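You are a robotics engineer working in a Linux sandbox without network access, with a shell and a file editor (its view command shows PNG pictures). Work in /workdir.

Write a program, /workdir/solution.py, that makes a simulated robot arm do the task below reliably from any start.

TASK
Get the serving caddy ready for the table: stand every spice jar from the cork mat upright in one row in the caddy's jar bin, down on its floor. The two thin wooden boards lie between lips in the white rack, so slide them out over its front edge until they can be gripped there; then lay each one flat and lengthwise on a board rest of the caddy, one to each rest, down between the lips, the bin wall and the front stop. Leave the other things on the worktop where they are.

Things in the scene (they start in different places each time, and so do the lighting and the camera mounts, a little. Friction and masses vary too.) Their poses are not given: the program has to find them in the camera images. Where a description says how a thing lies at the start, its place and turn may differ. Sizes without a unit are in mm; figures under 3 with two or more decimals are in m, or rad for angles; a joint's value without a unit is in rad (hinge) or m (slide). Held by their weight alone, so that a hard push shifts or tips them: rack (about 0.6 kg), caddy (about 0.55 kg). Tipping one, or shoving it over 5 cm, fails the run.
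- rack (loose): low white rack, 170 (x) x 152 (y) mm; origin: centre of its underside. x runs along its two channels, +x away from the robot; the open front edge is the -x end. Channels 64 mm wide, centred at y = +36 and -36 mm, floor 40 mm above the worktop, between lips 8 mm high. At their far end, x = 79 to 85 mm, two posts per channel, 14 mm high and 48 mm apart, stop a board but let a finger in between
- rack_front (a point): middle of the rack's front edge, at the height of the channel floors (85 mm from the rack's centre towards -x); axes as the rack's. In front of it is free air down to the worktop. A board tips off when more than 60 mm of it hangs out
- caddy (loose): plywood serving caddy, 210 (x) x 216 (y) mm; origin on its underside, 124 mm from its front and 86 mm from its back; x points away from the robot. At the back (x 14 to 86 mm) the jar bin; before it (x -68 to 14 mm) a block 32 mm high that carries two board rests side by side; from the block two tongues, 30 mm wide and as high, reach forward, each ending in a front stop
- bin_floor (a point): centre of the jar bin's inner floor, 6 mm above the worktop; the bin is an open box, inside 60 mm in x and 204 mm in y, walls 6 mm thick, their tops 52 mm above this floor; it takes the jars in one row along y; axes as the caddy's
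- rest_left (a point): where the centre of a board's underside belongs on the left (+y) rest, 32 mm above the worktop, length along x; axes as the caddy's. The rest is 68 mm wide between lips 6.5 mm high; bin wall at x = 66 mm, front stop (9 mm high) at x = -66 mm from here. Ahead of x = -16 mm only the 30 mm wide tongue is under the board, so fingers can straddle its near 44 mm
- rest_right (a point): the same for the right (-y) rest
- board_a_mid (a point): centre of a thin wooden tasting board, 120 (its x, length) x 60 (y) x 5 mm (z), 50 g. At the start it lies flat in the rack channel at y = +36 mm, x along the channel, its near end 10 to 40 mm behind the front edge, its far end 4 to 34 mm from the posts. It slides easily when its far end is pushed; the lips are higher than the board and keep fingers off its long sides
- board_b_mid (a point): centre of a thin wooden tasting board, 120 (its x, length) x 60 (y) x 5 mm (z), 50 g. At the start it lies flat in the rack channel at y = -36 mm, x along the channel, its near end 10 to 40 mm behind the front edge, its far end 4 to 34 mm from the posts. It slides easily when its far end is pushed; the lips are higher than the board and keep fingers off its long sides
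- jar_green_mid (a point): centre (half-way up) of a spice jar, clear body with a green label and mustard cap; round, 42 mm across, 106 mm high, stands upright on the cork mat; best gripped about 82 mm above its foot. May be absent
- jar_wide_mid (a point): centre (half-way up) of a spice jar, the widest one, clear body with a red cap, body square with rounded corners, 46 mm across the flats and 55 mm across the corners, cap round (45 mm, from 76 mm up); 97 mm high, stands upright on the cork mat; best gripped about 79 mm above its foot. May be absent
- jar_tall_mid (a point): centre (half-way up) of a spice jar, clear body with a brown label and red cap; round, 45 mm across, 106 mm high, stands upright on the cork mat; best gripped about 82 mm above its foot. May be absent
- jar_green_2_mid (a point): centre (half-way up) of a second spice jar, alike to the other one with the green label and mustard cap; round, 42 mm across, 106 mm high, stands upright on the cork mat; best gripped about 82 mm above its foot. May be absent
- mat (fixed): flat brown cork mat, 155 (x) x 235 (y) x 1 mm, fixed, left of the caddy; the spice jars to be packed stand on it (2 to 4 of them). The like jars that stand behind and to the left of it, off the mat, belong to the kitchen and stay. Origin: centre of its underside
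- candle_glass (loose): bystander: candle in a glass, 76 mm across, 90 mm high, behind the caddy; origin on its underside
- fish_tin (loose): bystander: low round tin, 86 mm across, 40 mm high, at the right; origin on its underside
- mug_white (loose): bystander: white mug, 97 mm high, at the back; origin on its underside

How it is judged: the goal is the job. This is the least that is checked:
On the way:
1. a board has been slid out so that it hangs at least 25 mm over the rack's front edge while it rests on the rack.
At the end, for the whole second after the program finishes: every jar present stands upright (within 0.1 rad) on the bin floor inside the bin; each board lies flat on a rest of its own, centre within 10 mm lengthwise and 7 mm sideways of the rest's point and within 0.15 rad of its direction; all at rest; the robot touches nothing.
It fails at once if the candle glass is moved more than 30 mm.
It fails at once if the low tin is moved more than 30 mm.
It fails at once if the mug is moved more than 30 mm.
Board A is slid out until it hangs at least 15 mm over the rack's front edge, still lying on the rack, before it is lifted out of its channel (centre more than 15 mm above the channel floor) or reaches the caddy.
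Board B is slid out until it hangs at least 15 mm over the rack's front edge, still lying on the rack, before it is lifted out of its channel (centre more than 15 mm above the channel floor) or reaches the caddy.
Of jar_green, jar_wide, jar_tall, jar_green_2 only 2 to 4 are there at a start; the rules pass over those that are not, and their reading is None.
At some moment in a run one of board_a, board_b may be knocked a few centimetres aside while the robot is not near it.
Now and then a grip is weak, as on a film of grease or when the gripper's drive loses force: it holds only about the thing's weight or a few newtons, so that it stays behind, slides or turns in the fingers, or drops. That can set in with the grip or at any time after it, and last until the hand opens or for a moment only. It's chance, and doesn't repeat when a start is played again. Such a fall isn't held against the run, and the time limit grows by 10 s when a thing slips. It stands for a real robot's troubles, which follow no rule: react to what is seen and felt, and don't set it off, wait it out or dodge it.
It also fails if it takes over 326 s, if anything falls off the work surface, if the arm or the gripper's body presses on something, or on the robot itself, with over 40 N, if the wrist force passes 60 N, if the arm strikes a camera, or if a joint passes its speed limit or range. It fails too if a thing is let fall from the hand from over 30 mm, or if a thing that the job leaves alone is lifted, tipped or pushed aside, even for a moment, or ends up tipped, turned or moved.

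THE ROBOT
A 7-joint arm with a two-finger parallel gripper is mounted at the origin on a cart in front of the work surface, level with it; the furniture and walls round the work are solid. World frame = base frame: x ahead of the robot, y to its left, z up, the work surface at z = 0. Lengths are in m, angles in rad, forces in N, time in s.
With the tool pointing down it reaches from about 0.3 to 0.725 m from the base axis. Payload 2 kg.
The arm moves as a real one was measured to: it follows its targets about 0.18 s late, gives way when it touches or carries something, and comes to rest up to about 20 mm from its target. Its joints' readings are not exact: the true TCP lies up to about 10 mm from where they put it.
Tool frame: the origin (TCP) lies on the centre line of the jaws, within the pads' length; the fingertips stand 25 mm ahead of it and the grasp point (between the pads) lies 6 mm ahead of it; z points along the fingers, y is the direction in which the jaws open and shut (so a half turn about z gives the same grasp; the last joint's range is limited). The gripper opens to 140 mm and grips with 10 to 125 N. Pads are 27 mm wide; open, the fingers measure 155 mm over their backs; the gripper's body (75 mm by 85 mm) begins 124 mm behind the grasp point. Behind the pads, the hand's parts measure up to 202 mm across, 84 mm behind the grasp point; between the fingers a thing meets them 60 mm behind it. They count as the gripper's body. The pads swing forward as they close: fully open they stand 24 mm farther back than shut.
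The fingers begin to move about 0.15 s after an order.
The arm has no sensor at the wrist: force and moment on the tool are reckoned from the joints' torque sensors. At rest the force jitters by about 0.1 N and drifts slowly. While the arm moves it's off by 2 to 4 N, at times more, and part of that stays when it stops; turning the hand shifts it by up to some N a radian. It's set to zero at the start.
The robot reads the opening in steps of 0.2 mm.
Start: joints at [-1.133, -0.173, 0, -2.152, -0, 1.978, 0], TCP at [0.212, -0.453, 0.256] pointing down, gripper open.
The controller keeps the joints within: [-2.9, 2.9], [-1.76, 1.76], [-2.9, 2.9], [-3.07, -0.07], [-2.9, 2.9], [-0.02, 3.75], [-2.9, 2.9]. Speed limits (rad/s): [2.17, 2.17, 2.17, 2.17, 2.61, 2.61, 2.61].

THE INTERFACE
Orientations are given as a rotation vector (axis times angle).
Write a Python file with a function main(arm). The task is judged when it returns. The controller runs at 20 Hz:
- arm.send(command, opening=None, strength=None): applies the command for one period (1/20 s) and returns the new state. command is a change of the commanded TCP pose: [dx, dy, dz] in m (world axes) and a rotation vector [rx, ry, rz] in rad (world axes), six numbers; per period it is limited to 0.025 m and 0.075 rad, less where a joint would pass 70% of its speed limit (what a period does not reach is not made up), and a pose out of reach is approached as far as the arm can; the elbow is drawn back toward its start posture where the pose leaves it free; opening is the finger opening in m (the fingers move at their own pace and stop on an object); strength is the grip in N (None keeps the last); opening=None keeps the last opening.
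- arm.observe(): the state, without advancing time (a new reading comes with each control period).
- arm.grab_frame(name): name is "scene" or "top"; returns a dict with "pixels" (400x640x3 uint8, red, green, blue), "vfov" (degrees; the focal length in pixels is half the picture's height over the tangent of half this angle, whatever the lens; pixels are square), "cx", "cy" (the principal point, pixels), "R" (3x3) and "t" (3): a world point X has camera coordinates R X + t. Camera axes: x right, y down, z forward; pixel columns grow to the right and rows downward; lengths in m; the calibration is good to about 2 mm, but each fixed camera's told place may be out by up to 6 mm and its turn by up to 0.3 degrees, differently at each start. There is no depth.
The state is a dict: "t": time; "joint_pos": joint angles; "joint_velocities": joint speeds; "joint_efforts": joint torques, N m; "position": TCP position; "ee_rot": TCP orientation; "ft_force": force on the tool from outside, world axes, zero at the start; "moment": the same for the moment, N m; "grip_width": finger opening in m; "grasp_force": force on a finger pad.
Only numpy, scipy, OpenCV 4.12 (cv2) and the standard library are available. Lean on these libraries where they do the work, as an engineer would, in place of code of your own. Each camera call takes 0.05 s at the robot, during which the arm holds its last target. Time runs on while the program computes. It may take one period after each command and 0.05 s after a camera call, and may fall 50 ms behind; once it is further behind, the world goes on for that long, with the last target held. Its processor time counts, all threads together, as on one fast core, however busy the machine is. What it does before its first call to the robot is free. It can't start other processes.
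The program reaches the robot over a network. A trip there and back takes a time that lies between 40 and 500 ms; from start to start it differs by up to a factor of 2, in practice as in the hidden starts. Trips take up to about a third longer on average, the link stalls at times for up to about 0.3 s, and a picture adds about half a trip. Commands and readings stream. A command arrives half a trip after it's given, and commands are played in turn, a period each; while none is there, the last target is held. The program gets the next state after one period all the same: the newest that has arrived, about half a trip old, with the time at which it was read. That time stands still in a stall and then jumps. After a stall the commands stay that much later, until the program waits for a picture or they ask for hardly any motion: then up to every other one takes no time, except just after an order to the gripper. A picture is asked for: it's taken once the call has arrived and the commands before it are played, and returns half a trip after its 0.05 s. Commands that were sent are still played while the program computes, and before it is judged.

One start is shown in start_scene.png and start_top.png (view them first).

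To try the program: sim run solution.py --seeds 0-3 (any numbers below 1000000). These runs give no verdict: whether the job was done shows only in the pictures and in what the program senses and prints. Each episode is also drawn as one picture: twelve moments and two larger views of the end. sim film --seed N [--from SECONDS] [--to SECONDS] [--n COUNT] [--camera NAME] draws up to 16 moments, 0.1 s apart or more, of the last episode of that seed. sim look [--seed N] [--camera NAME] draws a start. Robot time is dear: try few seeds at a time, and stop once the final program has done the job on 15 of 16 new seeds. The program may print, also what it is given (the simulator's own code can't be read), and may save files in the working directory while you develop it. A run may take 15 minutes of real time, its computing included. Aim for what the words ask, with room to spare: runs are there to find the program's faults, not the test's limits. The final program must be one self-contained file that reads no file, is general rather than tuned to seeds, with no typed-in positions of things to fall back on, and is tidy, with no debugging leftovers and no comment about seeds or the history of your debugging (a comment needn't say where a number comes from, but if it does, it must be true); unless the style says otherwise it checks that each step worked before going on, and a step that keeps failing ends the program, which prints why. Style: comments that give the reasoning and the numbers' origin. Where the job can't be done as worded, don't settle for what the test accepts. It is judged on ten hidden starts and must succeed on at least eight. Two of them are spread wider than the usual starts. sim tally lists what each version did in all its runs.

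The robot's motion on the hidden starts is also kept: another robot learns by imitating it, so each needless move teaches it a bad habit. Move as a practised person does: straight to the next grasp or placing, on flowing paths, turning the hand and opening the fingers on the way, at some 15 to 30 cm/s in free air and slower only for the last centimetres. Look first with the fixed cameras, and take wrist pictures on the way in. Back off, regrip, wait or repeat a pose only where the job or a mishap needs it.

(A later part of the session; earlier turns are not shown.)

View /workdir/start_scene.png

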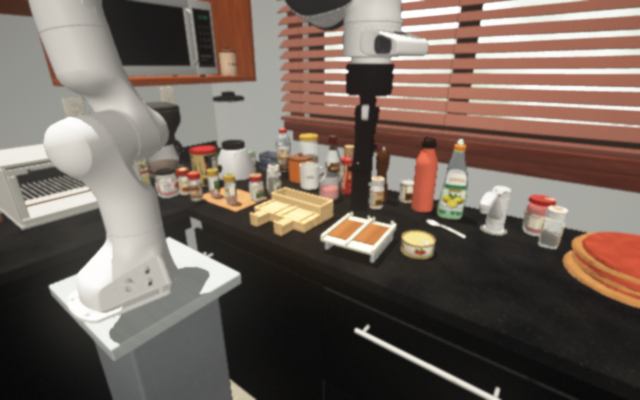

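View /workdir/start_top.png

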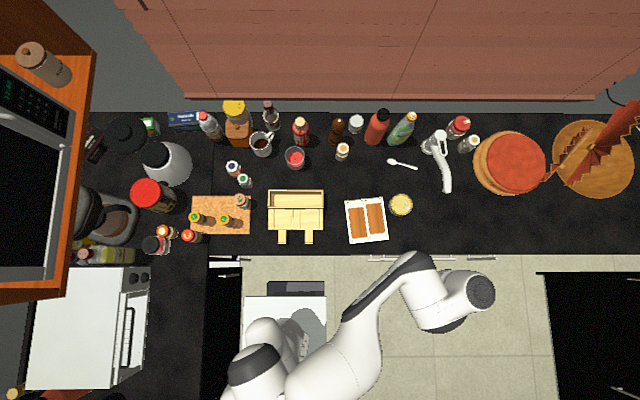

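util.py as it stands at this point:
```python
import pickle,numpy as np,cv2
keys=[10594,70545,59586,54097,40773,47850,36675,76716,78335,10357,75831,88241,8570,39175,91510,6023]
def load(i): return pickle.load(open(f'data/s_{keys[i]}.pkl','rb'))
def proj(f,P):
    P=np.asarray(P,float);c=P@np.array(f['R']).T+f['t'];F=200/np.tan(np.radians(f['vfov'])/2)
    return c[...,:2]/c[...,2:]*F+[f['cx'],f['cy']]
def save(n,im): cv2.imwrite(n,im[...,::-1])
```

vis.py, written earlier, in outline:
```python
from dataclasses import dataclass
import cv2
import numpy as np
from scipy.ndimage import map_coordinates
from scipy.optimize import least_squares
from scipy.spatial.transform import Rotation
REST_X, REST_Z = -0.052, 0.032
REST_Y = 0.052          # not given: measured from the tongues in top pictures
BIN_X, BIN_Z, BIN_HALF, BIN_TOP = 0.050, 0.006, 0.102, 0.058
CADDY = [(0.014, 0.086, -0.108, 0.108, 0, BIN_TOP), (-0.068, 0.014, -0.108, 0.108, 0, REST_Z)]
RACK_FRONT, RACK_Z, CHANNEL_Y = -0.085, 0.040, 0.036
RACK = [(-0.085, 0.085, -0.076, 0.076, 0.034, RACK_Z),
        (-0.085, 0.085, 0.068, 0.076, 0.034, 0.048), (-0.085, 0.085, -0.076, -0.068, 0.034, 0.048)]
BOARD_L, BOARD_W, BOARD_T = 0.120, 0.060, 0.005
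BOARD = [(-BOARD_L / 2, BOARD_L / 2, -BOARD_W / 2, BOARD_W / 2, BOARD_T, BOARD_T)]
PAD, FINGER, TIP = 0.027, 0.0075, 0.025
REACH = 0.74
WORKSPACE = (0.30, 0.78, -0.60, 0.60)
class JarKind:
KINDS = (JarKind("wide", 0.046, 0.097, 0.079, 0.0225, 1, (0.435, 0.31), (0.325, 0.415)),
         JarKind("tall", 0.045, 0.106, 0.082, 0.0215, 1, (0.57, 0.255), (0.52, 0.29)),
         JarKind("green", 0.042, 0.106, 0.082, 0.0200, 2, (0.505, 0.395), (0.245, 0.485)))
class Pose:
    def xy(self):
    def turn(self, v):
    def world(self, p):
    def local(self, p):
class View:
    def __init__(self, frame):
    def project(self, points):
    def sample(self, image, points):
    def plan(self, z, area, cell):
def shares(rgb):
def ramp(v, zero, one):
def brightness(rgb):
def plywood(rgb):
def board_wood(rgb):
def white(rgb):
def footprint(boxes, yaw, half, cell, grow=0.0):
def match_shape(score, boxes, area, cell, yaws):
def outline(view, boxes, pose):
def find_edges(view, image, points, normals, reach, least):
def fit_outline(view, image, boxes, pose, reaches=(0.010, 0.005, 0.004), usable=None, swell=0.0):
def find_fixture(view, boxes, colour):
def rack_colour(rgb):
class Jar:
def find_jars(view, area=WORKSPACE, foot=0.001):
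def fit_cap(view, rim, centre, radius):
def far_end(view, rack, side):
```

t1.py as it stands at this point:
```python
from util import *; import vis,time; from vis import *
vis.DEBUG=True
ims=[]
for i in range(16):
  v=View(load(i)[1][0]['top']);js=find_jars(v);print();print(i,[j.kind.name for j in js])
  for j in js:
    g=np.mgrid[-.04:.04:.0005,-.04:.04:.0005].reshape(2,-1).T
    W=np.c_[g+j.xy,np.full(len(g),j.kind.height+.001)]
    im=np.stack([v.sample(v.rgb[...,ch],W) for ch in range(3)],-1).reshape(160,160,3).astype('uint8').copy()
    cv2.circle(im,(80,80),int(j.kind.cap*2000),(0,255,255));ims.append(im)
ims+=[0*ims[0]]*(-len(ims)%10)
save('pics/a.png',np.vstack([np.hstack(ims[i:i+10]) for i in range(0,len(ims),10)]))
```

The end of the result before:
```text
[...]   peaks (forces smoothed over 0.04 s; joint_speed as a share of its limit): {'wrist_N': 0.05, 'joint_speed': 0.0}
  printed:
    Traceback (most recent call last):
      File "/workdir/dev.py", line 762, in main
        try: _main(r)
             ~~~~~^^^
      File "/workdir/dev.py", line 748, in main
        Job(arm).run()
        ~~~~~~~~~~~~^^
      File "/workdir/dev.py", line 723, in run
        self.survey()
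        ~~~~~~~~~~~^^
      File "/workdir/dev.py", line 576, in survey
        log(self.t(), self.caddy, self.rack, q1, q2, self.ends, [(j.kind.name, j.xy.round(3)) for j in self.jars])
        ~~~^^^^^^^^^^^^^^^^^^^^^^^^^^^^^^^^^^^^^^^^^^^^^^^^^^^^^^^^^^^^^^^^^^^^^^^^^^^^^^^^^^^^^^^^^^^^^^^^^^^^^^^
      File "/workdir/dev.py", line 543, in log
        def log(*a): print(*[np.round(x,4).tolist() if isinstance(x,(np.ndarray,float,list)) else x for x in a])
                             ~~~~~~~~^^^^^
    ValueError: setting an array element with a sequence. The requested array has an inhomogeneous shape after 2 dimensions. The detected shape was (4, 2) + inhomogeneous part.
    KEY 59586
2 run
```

```bash
cd /workdir; sed -i 's/^def log.*/def log(*a): print(*[np.round(x,1).tolist() if isinstance(x,np.ndarray) else round(float(x),4) if isinstance(x,float) else np.round([x.x,x.y,x.yaw,x.z],3).tolist() if isinstance(x,Pose) else x for x in a])/' job.py; cat vis.py mot.py job.py rec.py > dev.py; sim run dev.py --seeds 1
```

```text
seed 1: ran (13.61 s, 0.2 s of it while the program computed)
  peaks (forces smoothed over 0.04 s; joint_speed as a share of its limit): {'wrist_N': 20.68, 'joint_speed': 0.47}
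  printed:
    [0.2] [0.53, -0.024, 0.144, 0.0] [0.516, -0.282, 0.121, 0.0] 0.9906 0.9844 {1: np.float64(0.06800000000000013), -1: np.float64(0.04300000000000011)} [('wide', array([0.545, 0.265])), ('tall', array([0.383, 0.27 ])), ('green', array([0.488, 0.376])), ('green', array([0.454, 0.263]))]
    [2.9] above board [-7.4, 1.8, -2.1, 2.0, -8.8] lean 0.449
    [3.8] touch [-12.0, 14.0, -4.3] 0.7806 0.074 [7.9, -3.2, 19.6, 3.1, 23.1] [-4.3, 6.6, 10.7]
       refit caddy 0.7246 [-0.3, 0.3] -0.0053
       refit rack 0.3914 [0.8, -0.5] 0.0056
    [5.3] dragged 0.084 0.0763 [34.3, -5.1, 10.5, 6.8, 22.9] [1.9, 7.3, 9.0]
    [5.6] overhang 0.04 [4.0, 0.0] 0.8011 0.0835
    [8.4] at grasp [-2.9, -0.6, 3.0, 0.2, 0.7] lean 0.35
    [9.0] gripped 0.0054 31.787 [23.6, -29.6, 31.1, 18.2, 51.3]
    [9.0] MISHAP the board is not between the fingers
       refit caddy 0.982 [-0.0, 0.1] -0.0015
       refit rack 0.1283 [-6.1, -13.5] 0.0448
    wide [5.9, 283.0, 0.0]
    green [-34.2, 401.3, 0.0]
    green [-84.2, 292.5, 0.0]
    board [0.0, 0.0, 0.0] 0.0 0.0
    board [0.0, 0.0, 0.0] 0.0 0.0
    KEY 70545
seed 1 drawn, picture: /workdir/pics/film_21_1.png
1 run
```

```bash
cd /workdir; cat > show.py <<'E'
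import sys; from util import *
log,pics=pickle.load(open(f'data/r_{sys.argv[1]}.pkl','rb'))
idx=[int(a) for a in sys.argv[2:]] or range(len(pics))
ims=[]
for i in idx:
  n,f,s=pics[i]; im=cv2.resize(f['pixels'][140:275,170:430] if n=='top' else f['pixels'][140:275,170:430],None,fx=2.5,fy=2.5,interpolation=cv2.INTER_CUBIC)
  cv2.putText(im,'%d t=%.1f'%(i,s['t']),(5,20),0,.7,(0,255,255),2);ims.append(im)
ims+=[0*ims[0]]*(-len(ims)%3)
save('pics/a.png',np.vstack([np.hstack(ims[i:i+3]) for i in range(0,len(ims),3)]))
E
cat > tr.py <<'E'
import sys; from util import *
from scipy.spatial.transform import Rotation as Ro
log,pics=pickle.load(open(f'data/r_{sys.argv[1]}.pkl','rb'))
np.set_printoptions(precision=1,suppress=True,linewidth=200)
P=np.array(log[0][2]['position']);a,b=map(float,sys.argv[2:4]);st=int(sys.argv[4]) if len(sys.argv)>4 else 2
for i,(c,k,s) in enumerate(log):
  P=P+c[:3]
  if a<=s['t']<=b and (i%st==0 or k): print('%.2f'%s['t'],P*1e3,s['position']*1e3,(Ro.from_rotvec(s['ee_rot']).as_euler('xyz')-[np.pi,0,0]+1)%np.pi*1e3-1e3,s['ft_force'],'%.1f %.1f'%(s['grip_width']*1e3,s['grasp_force']),k or '')
E
python3 show.py 70545; python3 tr.py 70545 1.5 9.2; sim film --seed 1 --from 5.5 --to 9.5 --n 12
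```

View /workdir/pics/a.png

```text
1.51 [ 401.7 -325.3  177.7] [ 350.  -363.3  194.9] [  -2.5 -179.4 -605.2] [0.8 2.5 0.6] 0.0 0.0 
1.61 [ 419.  -314.   170.8] [ 366.2 -350.9  188.5] [  -1.1 -206.1 -536.2] [1.2 3.3 0.4] 0.0 0.0 
1.71 [ 436.4 -302.7  163.8] [ 382.1 -338.   183.2] [  -0.6 -233.8 -466.7] [0.7 2.7 1. ] 0.0 0.0 
1.81 [ 453.9 -291.6  156.7] [ 398.3 -324.9  178.1] [  -0.5 -261.6 -396.9] [-0.3  3.8  0.8] 0.0 0.0 
1.91 [ 471.5 -280.5  149.5] [ 415.2 -311.8  172.4] [  -0.1 -288.7 -327. ] [0.8 3.  1.9] 0.0 0.0 
2.01 [ 489.1 -269.6  142.2] [ 432.5 -298.9  166.1] [   1.2 -315.  -257.2] [0.7 4.5 1.2] 0.0 0.0 
2.11 [ 506.8 -258.8  134.8] [ 449.6 -286.5  159.1] [   3.3 -341.1 -188.2] [1.5 3.6 2.3] 0.0 0.0 
2.21 [ 522.1 -249.6  124.6] [ 465.  -274.   150.8] [   5.1 -366.  -120.1] [1.2 4.5 1.4] 0.0 0.0 
2.31 [ 529.9 -245.6  111.3] [ 480.  -261.5  142.7] [   7.6 -389.9  -52. ] [-0.5  4.5  0.9] 0.0 0.0 
2.41 [ 531.4 -246.    97.8] [ 495.9 -250.   135.3] [   9.9 -414.7   14.9] [-0.5  6.2  1.5] 0.0 0.0 
2.51 [ 532.5 -247.3   92.1] [ 510.4 -241.   126.7] [  11.1 -436.5   69.8] [-0.4  6.   1.5] 0.0 0.0 
2.61 [ 533.5 -248.9   90.8] [ 519.5 -237.4  114.8] [  10.2 -448.6  102. ] [0.4 5.7 1.6] 0.0 0.0 
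2.71 [ 534.7 -250.6   90.5] [ 522.6 -238.2  101. ] [   8.5 -448.6  115.8] [0.1 6.4 1.2] 0.0 0.0 
2.81 [ 536.4 -251.8   90.5] [ 523.2 -240.8   90.4] [   6.7 -442.8  121.3] [0.2 5.4 0.7] 0.0 0.0 
2.91 [ 538.1 -252.3   88.8] [ 524.7 -242.9   85.7] [   5.  -439.   122.9] [-0.8  5.3  0.9] 0.0 0.0 
3.01 [ 539.4 -252.4   84.3] [ 527.2 -244.4   85.6] [   3.4 -440.5  123. ] [-1.   5.2  1.6] 0.0 0.0 
3.11 [ 540.1 -252.2   79.8] [ 529.6 -245.7   87.2] [   1.  -443.9  123.9] [-0.5  5.5  1.3] 0.0 0.0 
3.21 [ 540.3 -251.7   75.3] [ 531.1 -247.    87.7] [  -1.3 -447.   123.7] [0.3 5.3 2.1] 0.0 0.0 
3.31 [ 540.3 -251.    70.8] [ 531.7 -247.9   85.4] [  -2.4 -450.   122.7] [-0.7  5.2  2. ] 0.0 0.0 
3.41 [ 540.2 -250.1   66.3] [ 532.  -247.8   81. ] [  -3.  -451.4  122.1] [-0.4  5.1  2.6] 0.0 0.0 
3.51 [ 540.  -249.3   61.8] [ 533.6 -247.8   77.9] [  -6.  -455.   121.9] [0.1 5.9 4.4] -0.0 1.4 
3.84 [ 537.4 -248.7   68.1] [ 539.4 -247.1   77.7] [ -16.2 -473.6  124.1] [-4.3  6.9 10.2] -0.0 5.1 
3.94 [ 528.5 -249.8   68.1] [ 539.4 -247.1   77.7] [ -16.2 -474.8  124.3] [-4.3  7.2 10.8] -0.0 5.2 
4.04 [ 518.5 -251.    68.1] [ 539.4 -247.1   77.7] [ -16.2 -475.   124.3] [-4.5  7.5 10. ] -0.0 4.8 
4.14 [ 508.6 -252.2   68.1] [ 539.2 -247.5   77.8] [ -16.2 -475.1  123.6] [-1.2  8.7  8.3] -0.0 4.0 
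4.24 [ 498.7 -253.4   68.1] [ 538.2 -248.3   77.8] [ -17.  -475.3  123.8] [1.6 7.6 7.8] -0.0 3.6 
4.34 [ 488.7 -254.6   68.1] [ 534.5 -249.6   77.7] [ -18.  -477.3  123.8] [1.2 8.8 8.3] -0.0 3.9 
4.44 [ 478.8 -255.8   68.1] [ 527.5 -251.2   77.6] [ -20.1 -478.5  124.1] [2.5 7.3 8.8] -0.0 3.9 
4.54 [ 468.9 -257.    68.1] [ 518.2 -253.4   77.6] [ -23.3 -478.5  124.4] [2.1 7.9 8.5] 0.0 3.9 
4.64 [ 460.4 -258.    68.1] [ 508.  -255.5   77.5] [ -26.5 -477.8  124.7] [1.9 7.  9.9] 0.0 3.9 
4.74 [ 456.9 -258.5   68.1] [ 497.7 -256.8   77.4] [ -28.2 -477.   125.4] [2.5 7.9 9. ] 0.0 3.8 
4.84 [ 453.4 -258.9   68.1] [ 487.7 -258.2   77.4] [ -29.5 -476.   126. ] [ 2.4  7.2 10. ] 0.0 3.8 
4.94 [ 450.  -259.3   68.1] [ 479.  -259.3   77.3] [ -30.  -474.6  126.2] [1.9 6.5 8.7] 0.0 3.6 
5.04 [ 446.5 -259.7   68.1] [ 472.9 -260.1   77.3] [ -30.9 -473.3  126.3] [1.7 7.5 9.1] 0.0 3.5 
5.14 [ 443.  -260.1   68.1] [ 468.8 -260.6   77.3] [ -32.  -472.5  126.8] [2.6 7.7 9.7] 0.0 3.5 
5.24 [ 439.5 -260.6   68.1] [ 465.5 -261.    77.2] [ -32.7 -472.   127.2] [1.8 7.9 9. ] 0.0 3.6 
5.34 [ 456.2 -264.5   75. ] [ 462.4 -261.4   77.2] [ -32.9 -471.8  127.6] [1.8 7.3 9.2] 0.0 3.6 
5.67 [ 466.  -266.5   84.7] [ 456.9 -262.2   77.5] [ -33.5 -469.5  132.5] [-0.2  5.9  3.8] 0.0 1.0 
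5.77 [ 463.7 -266.9   95.7] [ 456.9 -262.2   77.6] [ -34.1 -468.8  133.9] [-0.6  5.9  3.6] 0.0 1.0 
5.82 [ 462.3 -267.3   95.8] [ 457.4 -262.2   77.8] [ -33.9 -467.2  135.1] [-1.7  5.4  1.3] 0.0 0.2 {'opening': 0.085, 'strength': None}
5.87 [ 459.3 -268.1   96. ] [ 458.6 -262.3   78.6] [ -33.3 -463.6  136.2] [-1.3  5.   0.6] 0.0 0.0 
5.97 [ 449.5 -270.5   97. ] [ 462.2 -262.9   82. ] [ -28.5 -454.   137.1] [-1.2  5.8  1.2] 0.0 0.0 
6.07 [ 438.5 -272.9   98.1] [ 464.4 -264.6   86. ] [ -21.9 -443.7  134.9] [1.6 5.6 1.6] 6.0 0.0 
6.17 [ 427.2 -275.    98.4] [ 461.5 -267.    88.2] [ -15.2 -429.1  132.7] [-0.1  4.9  1.5] 30.8 0.0 
6.27 [ 421.1 -275.5   93.9] [ 454.6 -270.6   89.4] [  -7.3 -409.3  129.5] [-0.4  5.8  1. ] 55.8 0.0 
6.37 [ 419.8 -274.4   89.4] [ 445.9 -275.1   90.9] [  -0.6 -389.2  125.7] [0.9 4.6 0.9] 80.7 0.0 
6.47 [ 417.9 -272.8   89.7] [ 436.6 -278.8   91.4] [   3.5 -373.6  120.9] [1.3 4.4 1.2] 85.0 0.0 
6.57 [ 415.9 -271.    90.7] [ 429.8 -279.7   89.4] [   7.5 -367.9  112.8] [1.1 5.6 1.3] 85.0 0.0 
6.67 [ 413.8 -269.6   91.2] [ 425.1 -277.2   85.4] [  14.2 -361.4  108.8] [0.5 5.6 2. ] 85.0 0.0 
6.77 [ 411.7 -268.8   91.4] [ 422.2 -275.    83. ] [  18.2 -357.3  107.4] [0.7 4.6 1.5] 85.0 0.0 
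6.87 [ 410.1 -268.6   91.6] [ 420.2 -273.6   82.7] [  19.3 -356.2  106.9] [1.2 5.7 1. ] 85.0 0.0 
6.97 [ 408.9 -268.6   91.7] [ 418.7 -272.5   83.7] [  18.4 -356.9  107.3] [2.1 5.5 1.5] 85.0 0.0 
7.07 [ 408.1 -268.8   85.6] [ 417.  -271.3   84.7] [  17.2 -357.5  108.3] [1.5 3.9 1.2] 85.0 0.0 
7.17 [ 407.6 -269.4   77.4] [ 415.3 -270.2   85.5] [  15.2 -357.1  111.2] [0.4 4.8 0.7] 85.0 0.0 
7.27 [ 407.5 -270.1   69.2] [ 413.7 -269.    85.4] [  15.3 -356.   112.3] [0.3 4.2 1.8] 85.0 0.0 
7.37 [ 407.8 -271.    62. ] [ 411.1 -267.5   83. ] [  17.1 -352.2  112.3] [0.8 4.2 2.6] 85.0 0.0 
7.47 [ 408.6 -272.2   60.9] [ 408.3 -266.7   79. ] [  12.8 -348.   116.7] [-0.6  5.1  1.4] 85.0 0.0 
7.57 [ 410.  -273.6   60.5] [ 406.8 -266.2   73.1] [   8.9 -347.3  119.5] [0.1 5.5 2.2] 85.0 0.0 
7.67 [ 411.6 -275.2   59.7] [ 406.2 -266.2   66.5] [   5.7 -345.2  122.5] [1.4 5.  1.5] 85.0 0.2 
7.77 [ 413.5 -276.7   58.4] [ 405.3 -266.6   61.6] [   3.1 -340.6  124.6] [1.1 5.3 2.7] 85.0 0.2 
7.87 [ 415.5 -278.2   56.9] [ 405.  -267.4   59.5] [   0.2 -338.6  125.5] [0.3 5.4 2.5] 85.0 0.7 
7.97 [ 417.6 -279.5   55.6] [ 405.7 -268.5   59.3] [  -1.7 -340.   125.2] [0.1 4.8 3.2] 85.0 0.7 
8.07 [ 419.4 -280.5   54.3] [ 406.5 -269.2   58.9] [  -1.2 -342.1  124. ] [-1.   5.5  3.5] 85.0 0.7 
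8.17 [ 421.1 -281.3   53.1] [ 408.1 -270.8   58.3] [  -2.9 -345.3  123.1] [0.5 5.4 2.6] 85.0 0.3 
8.27 [ 422.4 -281.8   52.1] [ 409.8 -272.4   57. ] [  -3.2 -347.8  122.1] [-2.6  5.8  3.7] 85.0 1.2 
8.37 [ 423.3 -281.9   51.3] [ 411.6 -274.    56.4] [  -3.7 -350.7  120.9] [-2.2  4.8  4.3] 85.0 1.1 
8.42 [ 423.7 -281.9   51. ] [ 412.4 -274.6   56. ] [  -3.7 -352.   120.4] [-2.1  5.9  3.4] 85.0 1.1 {'opening': 0.0, 'strength': 40}
8.47 [ 423.7 -281.9   51. ] [ 413.1 -275.2   55.6] [  -3.5 -352.9  119.9] [-2.4  5.6  3.8] 85.0 1.1 
8.57 [ 423.7 -281.9   51. ] [ 414.4 -276.1   54.6] [  -2.9 -353.8  119.4] [-2.1  5.2  3.6] 85.0 1.0 
8.67 [ 423.7 -281.9   51. ] [ 415.1 -277.1   53.5] [  -3.1 -353.6  118.8] [-3.   3.5  3.7] 81.2 3.3 
8.77 [ 423.7 -281.9   51. ] [ 415.9 -278.6   53.8] [  -6.3 -354.6  118.4] [-2.8  7.1  6.9] 56.6 8.1 
8.87 [ 423.7 -281.9   51. ] [ 421.8 -286.3   61.4] [ -30.  -366.8  125.4] [-4.5  6.1 22.9] 33.2 32.2 
8.97 [ 423.7 -281.9   51. ] [ 432.8 -297.8   77.3] [ -64.8 -390.6  134.4] [ 0.   1.4 19.5] 16.3 34.1 
9.07 [ 423.7 -281.9   53. ] [ 439.8 -302.8   86.3] [ -77.9 -405.2  138.3] [ 2.2  4.7 17.2] 3.1 42.5 
9.17 [ 421.5 -279.7   60.8] [ 440.2 -302.    86. ] [ -75.7 -406.4  135.2] [ 0.3  2.8 17.4] 3.1 42.5 
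picture: /workdir/pics/part_0_1.png
```

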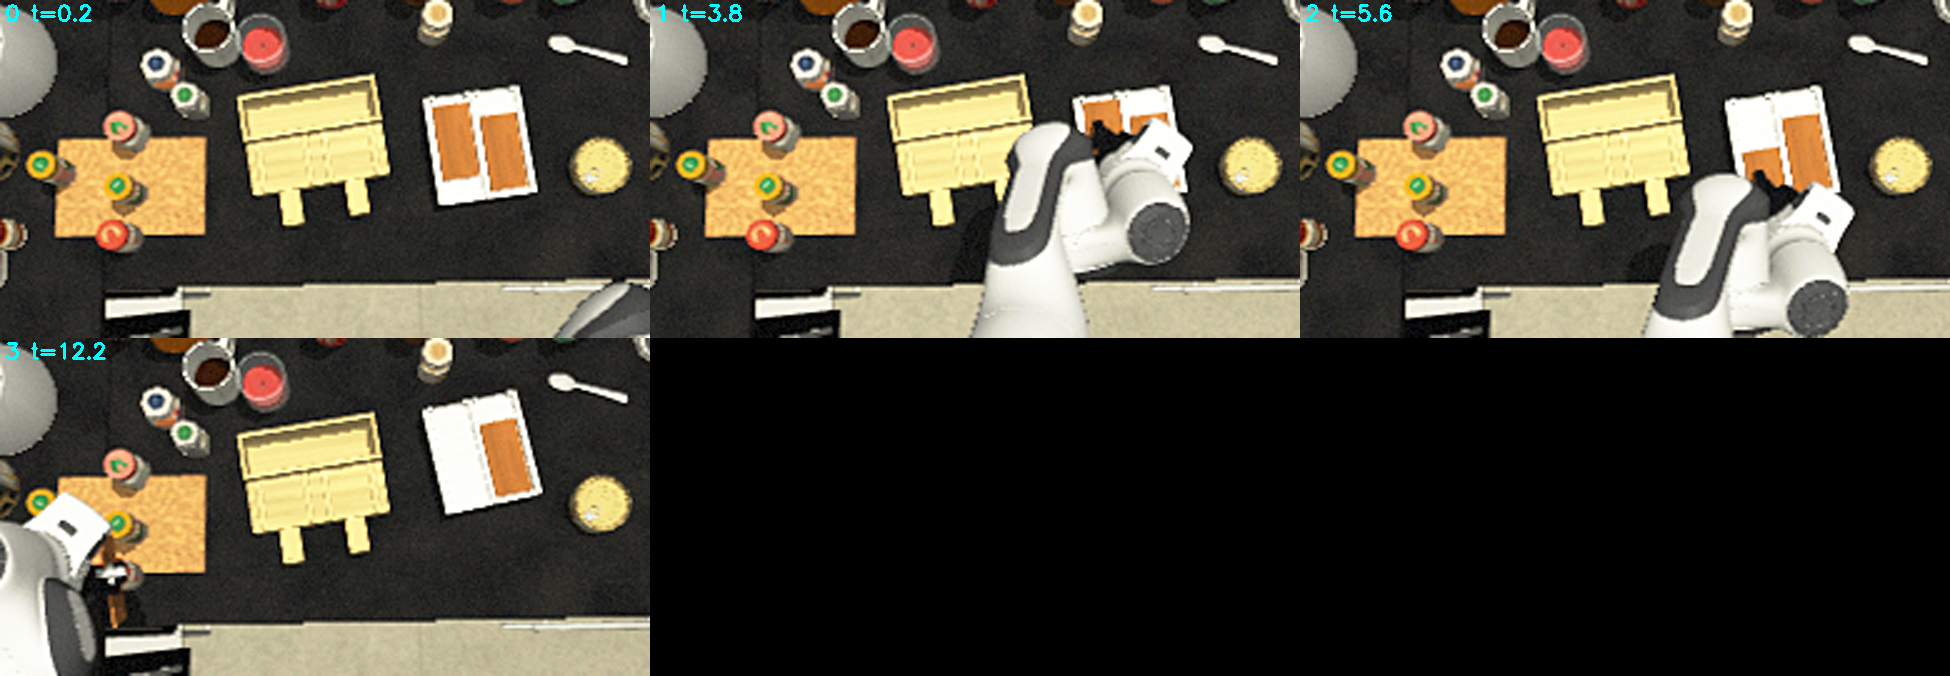

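View /workdir/pics/part_0_1.png

```bash
cd /workdir; sim film --seed 1 --from 8.4 --to 8.8 --n 4 --camera scene; sim film --seed 1 --camera x; python3 -c "
from util import *;from vis import *
log,pics=pickle.load(open('data/r_70545.pkl','rb'));ims=[]
for i in (1,2):
  n,f,s=pics[i];v=View(f);R=Rotation.from_rotvec(s['ee_rot']);p=s['position']+[-.012,.014,-.0043]
  u,w=v.project(p).astype(int);im=cv2.resize((255*(f['pixels'][w-25:w+20,u-20:u+25]/255)**.6).astype('uint8'),None,fx=16,fy=16,interpolation=cv2.INTER_NEAREST)
  c=p+R.apply([(x,y,z) for x in(-.0135,.0135) for y in(-.0075,.0075) for z in(-.015,.025)])
  cv2.polylines(im,[cv2.convexHull(((v.project(c)-[u-20,w-25]+.5)*16).astype('int32'))],1,(0,255,255));ims.append(im)
save('pics/a.png',np.hstack(ims))"
```

View /workdir/pics/a.png

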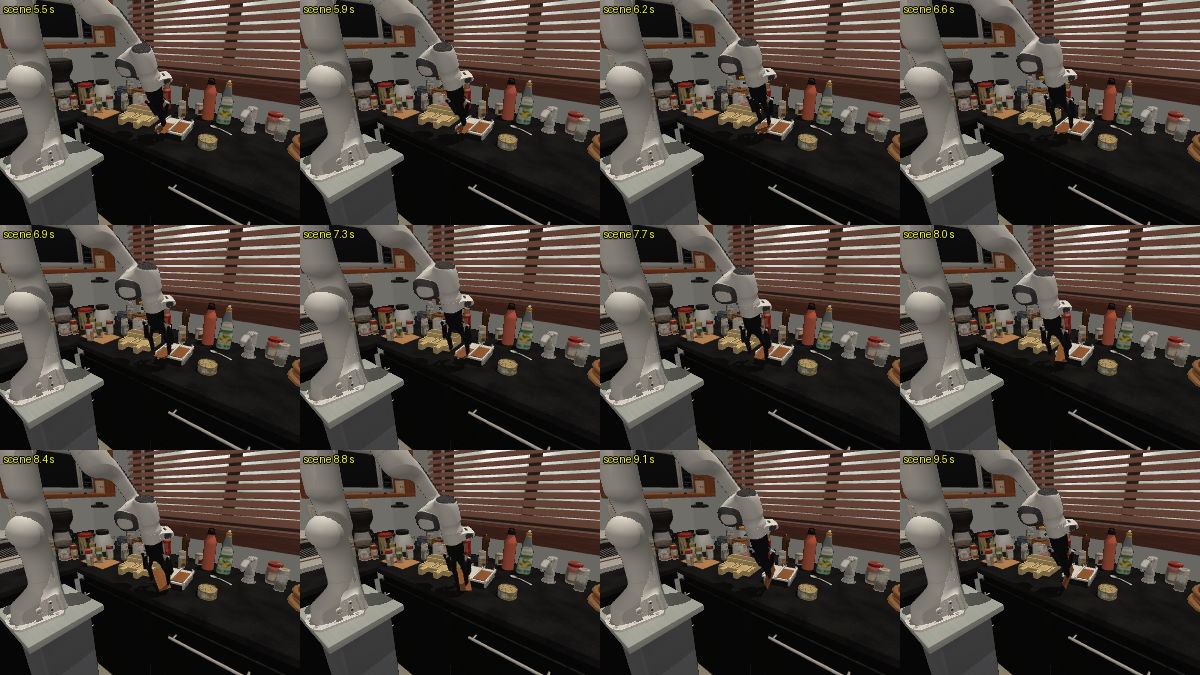

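```text
picture: /workdir/pics/part_1_1.png
refused: cameras: scene, top
```

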